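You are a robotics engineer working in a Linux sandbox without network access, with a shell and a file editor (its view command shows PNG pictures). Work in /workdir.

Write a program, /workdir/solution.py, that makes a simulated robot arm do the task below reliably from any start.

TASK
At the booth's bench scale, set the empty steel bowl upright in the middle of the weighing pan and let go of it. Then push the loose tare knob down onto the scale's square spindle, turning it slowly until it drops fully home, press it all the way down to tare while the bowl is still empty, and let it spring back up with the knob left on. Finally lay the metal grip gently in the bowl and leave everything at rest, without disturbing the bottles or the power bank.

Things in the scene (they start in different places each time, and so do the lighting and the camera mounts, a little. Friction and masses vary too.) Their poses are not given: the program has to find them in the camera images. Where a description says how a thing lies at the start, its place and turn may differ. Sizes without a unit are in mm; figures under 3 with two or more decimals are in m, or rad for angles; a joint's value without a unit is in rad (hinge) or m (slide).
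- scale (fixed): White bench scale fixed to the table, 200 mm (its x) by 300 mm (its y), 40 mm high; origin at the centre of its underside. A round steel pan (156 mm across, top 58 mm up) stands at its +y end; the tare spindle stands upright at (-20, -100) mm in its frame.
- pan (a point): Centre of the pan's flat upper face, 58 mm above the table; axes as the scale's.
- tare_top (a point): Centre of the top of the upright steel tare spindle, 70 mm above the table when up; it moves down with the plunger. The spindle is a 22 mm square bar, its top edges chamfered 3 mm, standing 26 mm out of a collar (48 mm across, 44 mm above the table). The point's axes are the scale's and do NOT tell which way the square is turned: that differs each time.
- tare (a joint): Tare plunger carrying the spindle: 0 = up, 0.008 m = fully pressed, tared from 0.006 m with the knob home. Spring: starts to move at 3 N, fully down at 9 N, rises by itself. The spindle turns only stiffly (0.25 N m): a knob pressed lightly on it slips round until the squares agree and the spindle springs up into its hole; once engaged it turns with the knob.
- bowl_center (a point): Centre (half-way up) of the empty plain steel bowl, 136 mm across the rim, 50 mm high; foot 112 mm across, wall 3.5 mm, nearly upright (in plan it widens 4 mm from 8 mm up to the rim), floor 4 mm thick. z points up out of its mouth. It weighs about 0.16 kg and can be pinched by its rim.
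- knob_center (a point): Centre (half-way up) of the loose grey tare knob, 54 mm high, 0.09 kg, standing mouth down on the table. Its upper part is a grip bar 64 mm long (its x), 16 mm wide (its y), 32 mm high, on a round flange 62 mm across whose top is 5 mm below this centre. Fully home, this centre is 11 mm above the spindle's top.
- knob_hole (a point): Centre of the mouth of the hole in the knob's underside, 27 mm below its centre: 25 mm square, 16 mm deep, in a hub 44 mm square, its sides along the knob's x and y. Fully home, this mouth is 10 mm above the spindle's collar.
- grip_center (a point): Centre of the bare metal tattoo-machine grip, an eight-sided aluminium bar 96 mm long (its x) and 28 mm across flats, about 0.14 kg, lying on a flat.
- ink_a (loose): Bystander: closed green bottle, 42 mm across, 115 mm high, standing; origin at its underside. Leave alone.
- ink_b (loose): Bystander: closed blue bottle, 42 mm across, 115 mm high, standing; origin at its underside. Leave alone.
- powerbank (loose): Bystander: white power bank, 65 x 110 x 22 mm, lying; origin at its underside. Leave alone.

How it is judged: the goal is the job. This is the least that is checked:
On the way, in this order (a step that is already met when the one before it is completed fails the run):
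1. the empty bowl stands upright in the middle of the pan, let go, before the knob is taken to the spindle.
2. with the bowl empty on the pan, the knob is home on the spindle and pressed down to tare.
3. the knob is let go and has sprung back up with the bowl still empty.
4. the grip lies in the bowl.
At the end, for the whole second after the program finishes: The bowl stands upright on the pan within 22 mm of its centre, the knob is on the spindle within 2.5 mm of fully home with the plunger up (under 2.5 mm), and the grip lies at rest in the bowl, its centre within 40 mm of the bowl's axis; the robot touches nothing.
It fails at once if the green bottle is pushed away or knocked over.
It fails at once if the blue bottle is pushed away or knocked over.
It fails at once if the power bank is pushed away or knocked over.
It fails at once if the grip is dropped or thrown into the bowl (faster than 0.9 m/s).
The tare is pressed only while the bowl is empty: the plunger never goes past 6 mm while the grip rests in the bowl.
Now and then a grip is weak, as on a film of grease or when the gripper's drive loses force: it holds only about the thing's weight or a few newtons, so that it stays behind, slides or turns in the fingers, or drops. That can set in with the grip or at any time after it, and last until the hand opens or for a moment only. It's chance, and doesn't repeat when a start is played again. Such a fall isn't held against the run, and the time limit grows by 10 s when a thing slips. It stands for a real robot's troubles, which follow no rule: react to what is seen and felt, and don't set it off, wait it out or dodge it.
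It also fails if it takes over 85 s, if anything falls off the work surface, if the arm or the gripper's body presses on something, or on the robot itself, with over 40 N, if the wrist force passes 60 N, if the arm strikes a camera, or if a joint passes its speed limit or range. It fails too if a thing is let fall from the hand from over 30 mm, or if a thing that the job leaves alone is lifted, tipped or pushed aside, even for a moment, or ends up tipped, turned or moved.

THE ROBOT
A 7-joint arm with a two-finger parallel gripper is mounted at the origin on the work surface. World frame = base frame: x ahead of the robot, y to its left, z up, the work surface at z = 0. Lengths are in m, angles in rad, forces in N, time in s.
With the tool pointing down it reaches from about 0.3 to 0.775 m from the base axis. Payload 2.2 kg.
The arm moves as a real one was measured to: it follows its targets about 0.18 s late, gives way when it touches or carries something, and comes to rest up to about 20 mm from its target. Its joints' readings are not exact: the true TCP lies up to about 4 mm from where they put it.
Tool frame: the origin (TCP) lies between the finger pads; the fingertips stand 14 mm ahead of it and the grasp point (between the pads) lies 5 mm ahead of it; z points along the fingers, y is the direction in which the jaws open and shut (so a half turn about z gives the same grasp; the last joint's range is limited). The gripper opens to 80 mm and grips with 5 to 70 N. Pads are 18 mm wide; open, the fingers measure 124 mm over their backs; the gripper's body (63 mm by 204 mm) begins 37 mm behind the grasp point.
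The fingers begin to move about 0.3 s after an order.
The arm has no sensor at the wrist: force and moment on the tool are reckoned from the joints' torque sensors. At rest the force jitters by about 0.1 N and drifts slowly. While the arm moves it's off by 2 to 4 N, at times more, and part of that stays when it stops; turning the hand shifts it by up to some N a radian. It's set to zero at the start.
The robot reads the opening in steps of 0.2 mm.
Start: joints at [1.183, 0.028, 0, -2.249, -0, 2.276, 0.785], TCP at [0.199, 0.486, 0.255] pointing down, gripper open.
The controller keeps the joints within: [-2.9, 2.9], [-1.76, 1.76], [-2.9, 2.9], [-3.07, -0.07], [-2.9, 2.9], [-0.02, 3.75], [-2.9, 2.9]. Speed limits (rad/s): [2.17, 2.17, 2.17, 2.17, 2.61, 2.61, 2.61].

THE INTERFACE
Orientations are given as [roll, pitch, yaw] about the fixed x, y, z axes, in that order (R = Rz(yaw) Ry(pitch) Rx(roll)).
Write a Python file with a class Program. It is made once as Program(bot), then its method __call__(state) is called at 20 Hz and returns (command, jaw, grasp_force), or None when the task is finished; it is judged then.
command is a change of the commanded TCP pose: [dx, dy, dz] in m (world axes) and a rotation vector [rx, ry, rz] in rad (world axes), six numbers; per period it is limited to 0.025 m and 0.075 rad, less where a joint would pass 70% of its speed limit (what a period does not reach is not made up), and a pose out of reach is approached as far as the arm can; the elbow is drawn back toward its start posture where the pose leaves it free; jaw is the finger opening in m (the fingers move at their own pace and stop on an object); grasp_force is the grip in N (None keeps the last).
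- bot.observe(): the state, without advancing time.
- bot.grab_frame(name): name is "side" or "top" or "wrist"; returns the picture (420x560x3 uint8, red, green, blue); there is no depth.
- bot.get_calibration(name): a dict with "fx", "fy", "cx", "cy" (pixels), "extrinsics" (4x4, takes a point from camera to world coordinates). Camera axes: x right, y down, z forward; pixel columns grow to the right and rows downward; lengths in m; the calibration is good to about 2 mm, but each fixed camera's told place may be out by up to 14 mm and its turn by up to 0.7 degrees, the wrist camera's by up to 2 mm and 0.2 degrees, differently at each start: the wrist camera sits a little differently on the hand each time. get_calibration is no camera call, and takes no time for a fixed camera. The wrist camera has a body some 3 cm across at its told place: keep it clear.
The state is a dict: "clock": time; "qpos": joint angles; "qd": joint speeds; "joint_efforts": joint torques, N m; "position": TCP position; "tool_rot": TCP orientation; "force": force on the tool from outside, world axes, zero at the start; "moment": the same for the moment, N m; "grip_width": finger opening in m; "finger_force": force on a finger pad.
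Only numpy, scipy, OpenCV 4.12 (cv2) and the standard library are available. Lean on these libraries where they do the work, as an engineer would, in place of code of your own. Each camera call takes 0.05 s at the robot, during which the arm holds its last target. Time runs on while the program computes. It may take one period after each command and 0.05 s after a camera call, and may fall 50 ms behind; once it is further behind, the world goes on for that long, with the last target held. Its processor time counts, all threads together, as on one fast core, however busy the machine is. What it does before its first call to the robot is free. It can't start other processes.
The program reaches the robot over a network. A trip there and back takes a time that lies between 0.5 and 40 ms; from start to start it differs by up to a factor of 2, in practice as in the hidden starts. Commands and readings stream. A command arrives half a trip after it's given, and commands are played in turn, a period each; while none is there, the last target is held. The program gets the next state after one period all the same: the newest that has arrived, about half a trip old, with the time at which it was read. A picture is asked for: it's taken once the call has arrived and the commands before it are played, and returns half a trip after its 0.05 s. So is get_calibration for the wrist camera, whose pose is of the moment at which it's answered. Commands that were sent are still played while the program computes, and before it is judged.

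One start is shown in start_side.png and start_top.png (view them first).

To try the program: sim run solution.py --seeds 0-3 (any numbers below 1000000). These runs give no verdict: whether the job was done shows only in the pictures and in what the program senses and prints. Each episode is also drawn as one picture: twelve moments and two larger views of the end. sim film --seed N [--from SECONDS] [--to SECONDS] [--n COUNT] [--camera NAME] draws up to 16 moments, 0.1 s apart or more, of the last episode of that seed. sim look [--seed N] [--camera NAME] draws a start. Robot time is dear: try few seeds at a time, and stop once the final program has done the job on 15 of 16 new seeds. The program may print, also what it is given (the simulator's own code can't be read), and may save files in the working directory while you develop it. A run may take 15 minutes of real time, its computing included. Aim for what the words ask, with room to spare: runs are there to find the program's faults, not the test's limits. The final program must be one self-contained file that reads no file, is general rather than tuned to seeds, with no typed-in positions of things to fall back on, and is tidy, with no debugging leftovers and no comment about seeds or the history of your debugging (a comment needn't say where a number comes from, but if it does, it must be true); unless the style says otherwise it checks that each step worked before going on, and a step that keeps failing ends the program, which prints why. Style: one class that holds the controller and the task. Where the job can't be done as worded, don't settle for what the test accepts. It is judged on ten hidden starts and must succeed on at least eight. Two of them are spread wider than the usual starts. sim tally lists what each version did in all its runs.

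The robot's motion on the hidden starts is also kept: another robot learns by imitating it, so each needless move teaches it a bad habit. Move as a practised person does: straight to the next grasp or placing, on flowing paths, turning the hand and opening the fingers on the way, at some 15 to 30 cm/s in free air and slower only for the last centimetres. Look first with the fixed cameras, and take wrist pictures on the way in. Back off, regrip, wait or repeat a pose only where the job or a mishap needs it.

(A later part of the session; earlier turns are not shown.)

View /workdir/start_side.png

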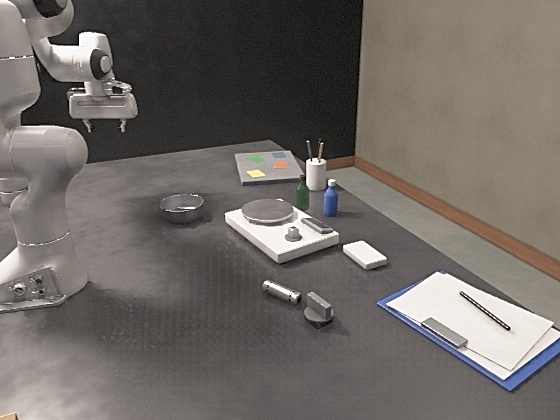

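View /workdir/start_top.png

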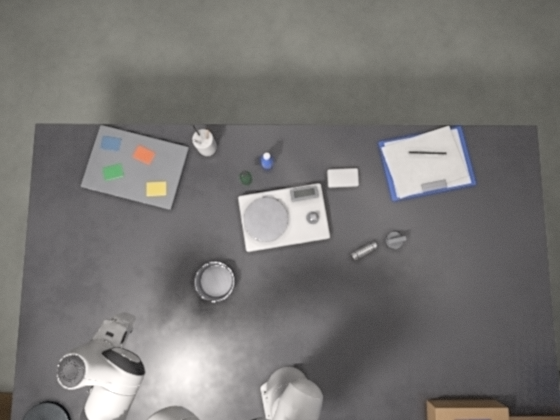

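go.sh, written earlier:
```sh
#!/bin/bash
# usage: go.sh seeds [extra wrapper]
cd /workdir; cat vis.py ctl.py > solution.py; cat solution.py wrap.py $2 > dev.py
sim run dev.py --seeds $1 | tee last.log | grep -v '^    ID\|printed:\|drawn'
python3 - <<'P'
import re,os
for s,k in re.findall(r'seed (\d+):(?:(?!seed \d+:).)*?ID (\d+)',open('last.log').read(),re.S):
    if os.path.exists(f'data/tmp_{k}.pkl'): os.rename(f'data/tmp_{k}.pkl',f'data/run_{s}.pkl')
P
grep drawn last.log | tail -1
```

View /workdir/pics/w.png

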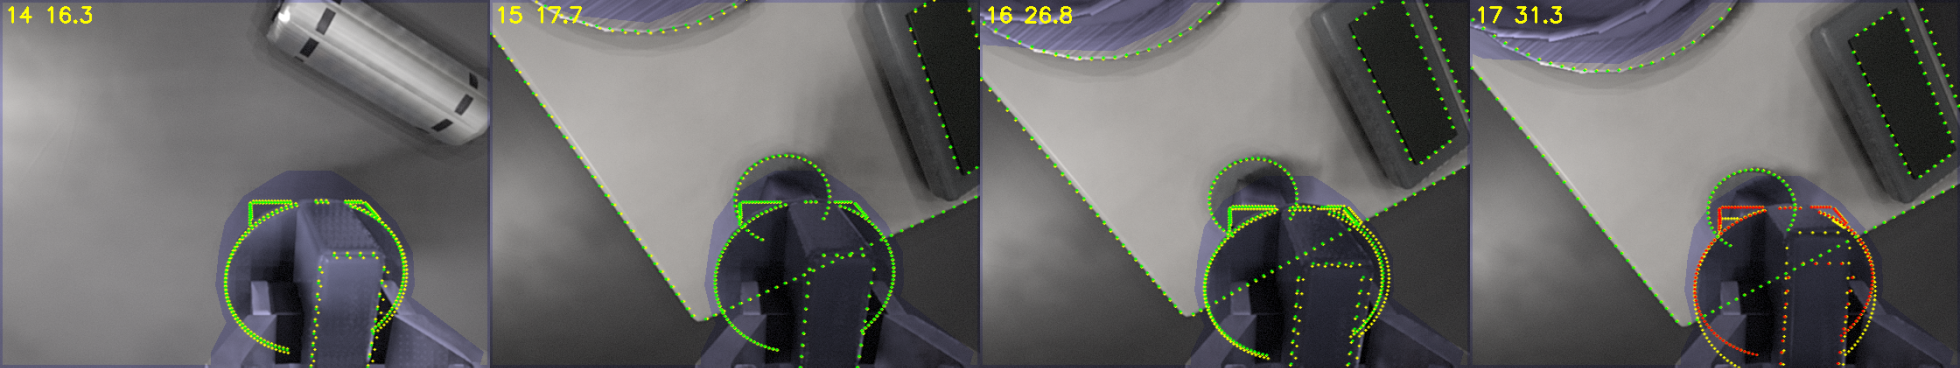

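```bash
cd /workdir && cat vis.py
```

```bash
cd /workdir && wc ctl.py && sed -n 1,420p ctl.py
```

```bash
cd /workdir && sed -n '421,$p' ctl.py
```

```bash
cd /workdir && cat go.sh wrap.py summ.py show.py ed.py; sim tally
```

```text
"""Set the bowl on the scale, tare it with the loose knob, and lay the grip in the bowl.

Things are found by matching edge models: first in the two fixed cameras, then in wrist pictures
taken on the way in.
"""
from collections import deque, namedtuple
from functools import cache
from itertools import product

import cv2
import numpy as np
from scipy import ndimage
from scipy.optimize import least_squares
from scipy.spatial import ConvexHull
from scipy.spatial.transform import Rotation

cv2.setNumThreads(1)

MM = 1e-3
PAN = np.array([0, 65, 58]) * MM            # middle of the pan's face, in the scale's frame
SPINDLE = np.array([-20, -100, 0]) * MM     # the spindle's axis at table height, in the scale's frame
SPINDLE_TOP = 70 * MM
HOME = 54 * MM                              # height of the knob's mouth when it is home, plunger up
BOWL_FLOOR = 4 * MM

# ---------------------------------------------------------------- geometry


def frame(position, yaw=0.0):
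    """4x4 pose of an upright thing."""
    c, s = np.cos(yaw), np.sin(yaw)
    x, y, z = position
    return np.array([[c, -s, 0, x], [s, c, 0, y], [0, 0, 1, z], [0, 0, 0, 1]])


def rigid(position, rotation):
    pose = frame(position)
    pose[:3, :3] = rotation.as_matrix()
    return pose


def hand_frame(pose):
    """4x4 pose from [x, y, z, roll, pitch, yaw], where roll and pitch are zero for a hand pointing down."""
    return rigid(pose[:3], Rotation.from_euler("xyz", pose[3:] + [np.pi, 0, 0]))


def hand_pose(matrix, near_yaw):
    """The inverse of hand_frame, with the yaw kept near a given one."""
    roll, pitch, yaw = Rotation.from_matrix(matrix[:3, :3]).as_euler("xyz")
    return np.r_[matrix[:3, 3], wrap(roll - np.pi), pitch, near_yaw + wrap(yaw - near_yaw)]


def carry(pose, points):
    return np.asarray(points) @ pose[:3, :3].T + pose[:3, 3]


def yaw_of(pose):
    return np.arctan2(pose[1, 0], pose[0, 0])


def wrap(angle, period=2 * np.pi):
    return (angle + period / 2) % period - period / 2


def grid(radius, step):
    """Plane offsets that fill a disc."""
    ticks = np.arange(-(radius // step), radius // step + 1) * step
    offsets = np.stack(np.meshgrid(ticks, ticks), -1).reshape(-1, 2)
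    return offsets[np.hypot(*offsets.T) <= radius + 1e-9]


def table_places(step, farthest=0.78):
    places = grid(farthest, step)
    return places[(np.hypot(*places.T) > 0.28) & (places[:, 0] > 0.15)]


def variations(pose, pivot, *ranges):
    """A pose shifted along and turned about its own axes at a pivot, by all combinations of six ranges."""
    changes = np.stack(np.meshgrid(*ranges), -1).reshape(-1, 6)
    moves = np.tile(np.eye(4), (len(changes), 1, 1))
    moves[:, :3, :3] = Rotation.from_rotvec(changes[:, 3:]).as_matrix()
    moves[:, :3, 3] = changes[:, :3] + pivot - moves[:, :3, :3] @ pivot
    return pose @ moves


# ------------------------------------------------------------------ shapes
# Written in mm, with the origin on the thing's underside.

Model = namedtuple("Model", "points tangents solids")


def circle(radius, z, centre=(0, 0), count=24):
    a = np.arange(count) * 2 * np.pi / count
    return np.c_[centre[0] + radius * np.cos(a), centre[1] + radius * np.sin(a), np.full(count, z)]


def rectangle(half_x, half_y, z, centre=(0, 0)):
    signs = np.array([[1, 1], [-1, 1], [-1, -1], [1, -1]])
    return np.c_[centre + signs * [half_x, half_y], np.full(4, z)]


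def octagon(x, apothem):
    """A cross-section of the grip."""
    a = (np.arange(8) + 0.5) * np.pi / 4
    radius = apothem / np.cos(np.pi / 8)
    return np.c_[np.full(8, x), radius * np.cos(a), 14 + radius * np.sin(a)]


def slot(x, roll):
    """One of the dark marks that ring the grip near its ends."""
    return Rotation.from_rotvec([roll, 0, 0]).apply(rectangle(2, 4, 14.2, (x, 0))) + [0, 0, 14]


def ring(radius, z, count, centre=(0, 0)):
    points = circle(radius, z, centre, count)
    return np.c_[points, np.cross([0, 0, 1], points - [*centre, z]) / radius]


def line(start, end, step):
    start, span = np.array(start, float), np.subtract(end, start)
    length = np.linalg.norm(span)
    count = max(1, round(length / step))
    points = start + np.outer((np.arange(count) + 1) / (count + 1), span)
    return np.c_[points, np.tile(span / length, (count, 1))]


def outline(corners, step):
    return np.vstack([line(a, b, step) for a, b in zip(corners, np.roll(corners, -1, 0))])


def model(edges, solids=()):
    """Points on edges with their directions, and convex solids that can hide them."""
    edges = np.vstack(edges)
    faces = [np.unique(ConvexHull(np.vstack(s) * MM).equations.round(6), axis=0) for s in solids]
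    return Model(edges[:, :3] * MM, edges[:, 3:], faces)


PAN_XY, SPINDLE_XY = PAN[:2] / MM, SPINDLE[:2] / MM
SCREEN = np.array([[57.5, -123.2, 56.4], [84.1, -123.2, 49.8], [84.1, -47, 49.8], [57.5, -47, 56.4]])
SCALE_AFAR = model([outline(rectangle(98.7, 148.5, 39), 10), ring(76.7, 57.5, 40, PAN_XY), ring(24, 44, 24, SPINDLE_XY)])
SCALE = model(
    [outline(rectangle(98.7, 148.5, 39), 6), outline(rectangle(99.5, 149.5, 7), 14), ring(76.7, 57.5, 96, PAN_XY),
     ring(24, 43.5, 48, SPINDLE_XY), outline(SCREEN, 6)],
    [[rectangle(98, 148, 6), rectangle(98, 148, 39)], [circle(76, 50, PAN_XY), circle(76, 57, PAN_XY)],
     [circle(15, 44, SPINDLE_XY), circle(15, 68, SPINDLE_XY)]])
SQUARE = model(
    [outline(rectangle(8, 8, 70), 2), outline(rectangle(11, 11, 67), 2), outline(rectangle(11, 11, 44), 4)]
    + [line(c, c + [0, 0, 23], 4) for c in rectangle(11, 11, 44)],
    [[rectangle(11, 11, 44), rectangle(11, 11, 67), rectangle(8, 8, 70)]])
BOWL = model([ring(67.5, 49.5, 60), ring(65, 49.5, 60), ring(55, 4, 40)])
# Held by the rim, the bowl shows the wrist camera the far side of its floor and the near side of its shoulder.
BOWL_HELD = model([ring(67.4, 49.5, 90), ring(65.3, 49.8, 90), ring(55, 4, 48)[6:32],
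                   np.roll(ring(63.5, 8, 60), 10, 0)[:14]])
BOWL_AFAR = model([ring(69, 49, 40), ring(63, 50, 40), ring(55, 4, 20)])
KNOB_SOLIDS = [[rectangle(31.3, 7.3, 22), rectangle(31.3, 7.3, 53.3)], [circle(30.5, 17), circle(30.5, 21)],
               [rectangle(21.7, 21.7, 0.3), rectangle(21.7, 21.7, 17)]]
KNOB = model(
    [ring(30.6, 21, 48), outline(rectangle(31.3, 7.3, 53.3), 3), outline(rectangle(21.7, 21.7, 0.3), 8)]
    + [line(c, c + [0, 0, 31], 6) for c in rectangle(31.3, 7.3, 22)], KNOB_SOLIDS)
# In the hand, the flange and the hub are sharper than the rounded bar and nearer to the hole.
KNOB_HELD = model(
    [ring(30.6, 21, 120), outline(rectangle(31.3, 7.3, 53.3), 4), outline(rectangle(21.7, 21.7, 0.3), 1.2)]
    + [line(c, c + [0, 0, 15], 2) for c in rectangle(21.7, 21.7, 0.3)], KNOB_SOLIDS)
GRIP = model(
    [line(a, b, 6) for a, b in zip(octagon(-44, 14), octagon(44, 14))]
    + [outline(slot(x, roll), 2.7) for x in (-33, 33) for roll in np.arange(-2, 3) * np.pi / 4]
    + [outline(octagon(x, 11.5), 5) for x in (-47.5, 47.5)],
    [[octagon(-44, 14), octagon(44, 14), octagon(-47.5, 11.5), octagon(47.5, 11.5)]])
# From afar the grip is a bundle of streaks. The cross-lines past its ends count against longer streaks.
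GRIP_AFAR = model(
    [line(a, b, 9) for a, b in zip(octagon(-46, 12.5), octagon(46, 12.5))]
    + [outline(octagon(x, 13), 5) for x in (-47, 47)] + [line([x, -16, 14], [x, 16, 14], 6) for x in (-62, 62)],
    [[octagon(-46, 12.5), octagon(46, 12.5)]])
BANK = model([outline(rectangle(32.5, 55, 21), 6)])

# For the fixed cameras: model, angle after which it looks the same, turns tried, and step between places.
AFAR = {
    "scale": (SCALE_AFAR, 2 * np.pi, 40, 18 * MM),
    "bowl": (BOWL_AFAR, 0, 1, 6 * MM),
    "bank": (BANK, np.pi, 10, 12 * MM),
    "knob": (KNOB, np.pi, 8, 6 * MM),
    "grip": (GRIP_AFAR, np.pi, 12, 7 * MM),
}
NEAR = {"scale": SCALE, "bowl": BOWL, "knob": KNOB, "grip": GRIP}
HELD = {"bowl": BOWL_HELD, "knob": KNOB_HELD, "grip": GRIP}

# For keeping clear of things: rounded boxes as (centre, half x, half y, corner radius, top).
BULK = {
    "scale": [((0, 0), 100, 150, 0, 40), (PAN_XY, 0, 0, 78, 58), (SPINDLE_XY, 0, 0, 16, 70), ((70, -85), 24, 50, 0, 59)],
    "bowl": [((0, 0), 0, 0, 68, 50)],
    "knob": [((0, 0), 0, 0, 32, 22), ((0, 0), 32, 8, 0, 54)],
    "grip": [((0, 0), 48, 14, 0, 28)],
    "bank": [((0, 0), 33, 55, 0, 22)],
    "green": [((0, 0), 0, 0, 27, 117)],
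    "blue": [((0, 0), 0, 0, 27, 117)],
}
# Undersides of the gripper's body and of the wrist camera, in the tool frame.
PALM = np.vstack([outline(rectangle(32, 102, -32), 14)[:, :3], rectangle(32, 102, -32),
                  rectangle(18, 18, -58, (73, -24))]) * MM


def bulk_points(name, pose, margin=0.0):
    """Corner points of a thing's bulk, grown by a margin."""
    points = []
    for centre, half_x, half_y, radius, top in BULK[name]:
        plan = rectangle(half_x, half_y, 0, centre)[:, None] + circle(radius + margin / MM, 0, count=16)
        plan = np.unique(plan.reshape(-1, 3), axis=0)
        points += [plan, plan + [0, 0, top]]
    return carry(pose, np.vstack(points) * MM)


def finger_points(opening):
    """Corner points of each finger, in the tool frame."""
    half = opening / MM / 2
    finger = np.vstack([rectangle(10, 6, 14.5, (0, half + 5.5)), rectangle(12, 11.5, -20, (0, half + 11))]) * MM
    return [finger, finger * [1, -1, 1]]


# ------------------------------------------------------------------ vision

View = namedtuple("View", "pose focal centre slope field free", defaults=(None, None, None))


def camera(lens, pose):
    return View(pose, np.array([lens["fx"], lens["fy"]]), np.array([lens["cx"], lens["cy"]]))


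def make_view(image, lens, pose):
    """Edge maps of a picture, and the mask of the pixels that are not blanked."""
    grey = cv2.GaussianBlur(cv2.cvtColor(image, cv2.COLOR_RGB2GRAY).astype(np.float32), (0, 0), 0.8)
    free = np.zeros(grey.shape, np.uint8)
    free[3:-3, 3:-3] = 1
    gx, gy = (cv2.Sobel(grey, cv2.CV_32F, *order, scale=1 / 8) for order in ((1, 0), (0, 1)))
    power = gx * gx + gy * gy
    weight = free / (power + 12 * np.median(power[::6, ::6]) + 0.1)
    # The field holds the doubled edge angle, so that it is blind to which side is the brighter.
    field = cv2.merge([(gx * gx - gy * gy) * weight, 2 * gx * gy * weight])
    return camera(lens, pose)._replace(slope=cv2.merge([gx, gy]), field=field, free=free)


def project(view, points):
    local = (np.asarray(points) - view.pose[:3, 3]) @ view.pose[:3, :3]
    return local[..., :2] / np.maximum(local[..., 2:], 0.01) * view.focal + view.centre


def blank(view, points):
    """Blank the part of a view that the hull of some points takes up."""
    hull = cv2.convexHull(project(view, points).round().astype(np.int32))
    for layer in (view.field, view.free):
        cv2.fillConvexPoly(layer, hull, (0, 0))


def sample(layer, pixels):
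    return cv2.remap(layer, pixels.astype(np.float32), None, cv2.INTER_LINEAR)


def shown(view, points):
    """Which points fall on pixels that are not blanked."""
    return sample(view.free, project(view, points)[None])[0] > 0


def pixels_per_metre(view, position):
    return view.focal[0] / np.linalg.norm(position - view.pose[:3, 3])


def blurred_field(view, position, step):
    return cv2.GaussianBlur(view.field, (0, 0), max(0.3, 0.45 * step * pixels_per_metre(view, position)))


def unhidden(view, shape, pose):
    """The model's points, and their tangents, that its own solids do not hide."""
    rays = carry(np.linalg.inv(pose), view.pose[:3, 3]) - shape.points
    seen = np.ones(len(rays), bool)
    for faces in shape.solids:
        rate = rays @ faces[:, :3].T
        reach = -(shape.points @ faces[:, :3].T + faces[:, 3] + 0.3 * MM) / np.where(rate == 0, 1e-12, rate)
        seen &= np.where(rate < 0, reach, 0).max(1) >= np.where(rate >= 0, reach, 1).min(1)
    return shape.points[seen], shape.tangents[seen]


def trace(view, points, tangents, poses):
    """Pixels of edge points at one or many poses, the edges' normals there, and those with doubled angle."""
    pixels, ahead = (project(view, p @ np.swapaxes(poses[..., :3, :3], -1, -2) + poses[..., None, :3, 3])
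                     for p in (points, points + tangents * MM))
    ny, nx = np.moveaxis((pixels - ahead) * [1, -1], -1, 0)
    nx, ny = np.array([nx, ny]) / (np.hypot(nx, ny) + 1e-9)
    return pixels, np.stack([nx, ny], -1), np.stack([nx * nx - ny * ny, 2 * nx * ny], -1)


def search(view, shape, centre, offsets, yaws, step, most=70):
    """Try an upright model at centre + offsets and at all yaws. Returns the best score and pose."""
    field = blurred_field(view, centre, step)
    shifts = (offsets @ view.pose[:2, :3]).astype(np.float32)
    best = -np.inf, None
    for yaw in yaws:
        pose = frame(centre, yaw)
        points, tangents = unhidden(view, shape, pose)
        stride = -(-len(points) // most)
        points, tangents = points[::stride], tangents[::stride]
        doubled = trace(view, points, tangents, pose)[2].astype(np.float32).ravel()
        local = ((carry(pose, points) - view.pose[:3, 3]) @ view.pose[:3, :3]).astype(np.float32)
        x, y, z = (shifts[:, None, i] + local[:, i] for i in range(3))
        u, v = (a / z * float(f) + float(c) for a, f, c in zip((x, y), view.focal, view.centre))
        scores = cv2.remap(field, u, v, cv2.INTER_LINEAR).reshape(len(shifts), -1) @ doubled / len(points)
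        if scores.max() > best[0]:
            best = scores.max(), frame(centre + [*offsets[scores.argmax()], 0], yaw)
    return best


def polish(view, shape, pose, radius, swing, step, most=150):
    """Search about a pose."""
    turns = np.linspace(-swing, swing, 7 if swing else 1)
    return search(view, shape, pose[:3, 3], grid(radius, step), yaw_of(pose) + turns, step, most)


def sweep(view, shape, places, yaws, step, level=0.0):
    """The three poses at which a model matches best among many places, tile by tile."""
    size = np.abs(shape.points[:, :2]).max() * pixels_per_metre(view, np.r_[places.mean(0), level])
    busy = cv2.blur(cv2.magnitude(*cv2.split(view.field)), (int(2.4 * size),) * 2)
    pixels = project(view, np.c_[places, np.full(len(places), level + shape.points[:, 2].mean())])
    busy = ndimage.map_coordinates(busy, pixels.T[::-1], order=0)
    places = places[busy > np.median(busy)]
    tiles = np.round(places / (50 * step)) @ [1, 1000]
    found = []
    for tile in np.unique(tiles):
        centre = places[tiles == tile].mean(0)
        found.append(search(view, shape, np.r_[centre, level], places[tiles == tile] - centre, yaws, step, 45))
    return [pose for _, pose in sorted(found, key=lambda match: -match[0])[:3]]


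def best_of(view, shape, poses, step, most=70):
    """The best score and pose among any poses that lie near each other."""
    middle = poses[len(poses) // 2]
    points, tangents = unhidden(view, shape, middle)
    keep = np.flatnonzero(shown(view, carry(middle, points)))
    if len(keep) < 10:
        return 0.0, middle
    keep = keep[::-(-len(keep) // most)]
    pixels, _, doubled = trace(view, points[keep], tangents[keep], poses)
    scores = (sample(blurred_field(view, middle[:3, 3], step), pixels) * doubled).sum(2).mean(1)
    return scores.max(), poses[scores.argmax()]


def refine(view, shape, start, slack, least=25):
    """Fit a model to the nearest edges. Slack is the doubt in the start along and about its own axes.

    Returns the share of the shown points that lie on an edge (zero if under `least` show), and the pose.
    """
    slack = np.asarray(slack, float)
    loose = slack > 0

    def moved(values):
        change = np.zeros(6)
        change[loose] = values * slack[loose]
        return start @ rigid(change[:3], Rotation.from_rotvec(change[3:]))

    values, share = np.zeros(loose.sum()), 0.0
    near = 0.9 + 0.35 * MM * pixels_per_metre(view, start[:3, 3])
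    for reach in (3 * near, 1.5 * near):
        pose = moved(values)
        points, tangents = unhidden(view, shape, pose)
        seen = shown(view, carry(pose, points))
        if seen.sum() < least:
            return 0.0, start
        points = points[seen]
        pixels, normals, doubled = trace(view, points, tangents[seen], pose)
        steps = np.arange(-reach, reach, 0.25)
        probes = pixels[:, None] + steps[:, None] * normals[:, None]
        agree = np.einsum("nkc,nc->nk", sample(view.field, probes), doubled).clip(0)
        strength = np.abs(np.einsum("nkc,nc->nk", sample(view.slope, probes), normals))
        peaks = np.arange(len(points)), (strength * agree * np.exp(-0.5 * (steps / reach) ** 2)).argmax(1)
        edges, trust = probes[peaks], agree[peaks]

        def misses(values):
            return ((project(view, carry(moved(values), points)) - edges) * normals).sum(1)

        values = least_squares(lambda v: np.r_[trust * misses(v) / (0.3 * reach), v], values,
                               loss="soft_l1", max_nfev=5, xtol=1e-3, ftol=1e-3).x
        share = np.mean((trust > 0.4) & (np.abs(misses(values)) < near))
    return share, moved(values)


def find_bottles(image, view):
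    """Places of the green and the blue bottle: the strongest lone spot of each colour."""
    colour = cv2.GaussianBlur(image.astype(np.float32), (0, 0), 2)
    colour /= np.median(colour[::4, ::4], axis=(0, 1))
    colour /= colour.sum(2, keepdims=True) + 0.3
    around = cv2.circle(np.zeros((25, 25), np.uint8), (12, 12), 12, 1)
    places = table_places(4 * MM, 0.95)
    pixels = project(view, np.c_[places, np.full(len(places), 0.055)])
    red, green, blue = cv2.split(colour)
    return [places[ndimage.map_coordinates(tint - cv2.dilate(tint, around), pixels.T[::-1], order=1).argmax()]
            for tint in (2 * green - red - blue, 2 * blue - red - green)]
```

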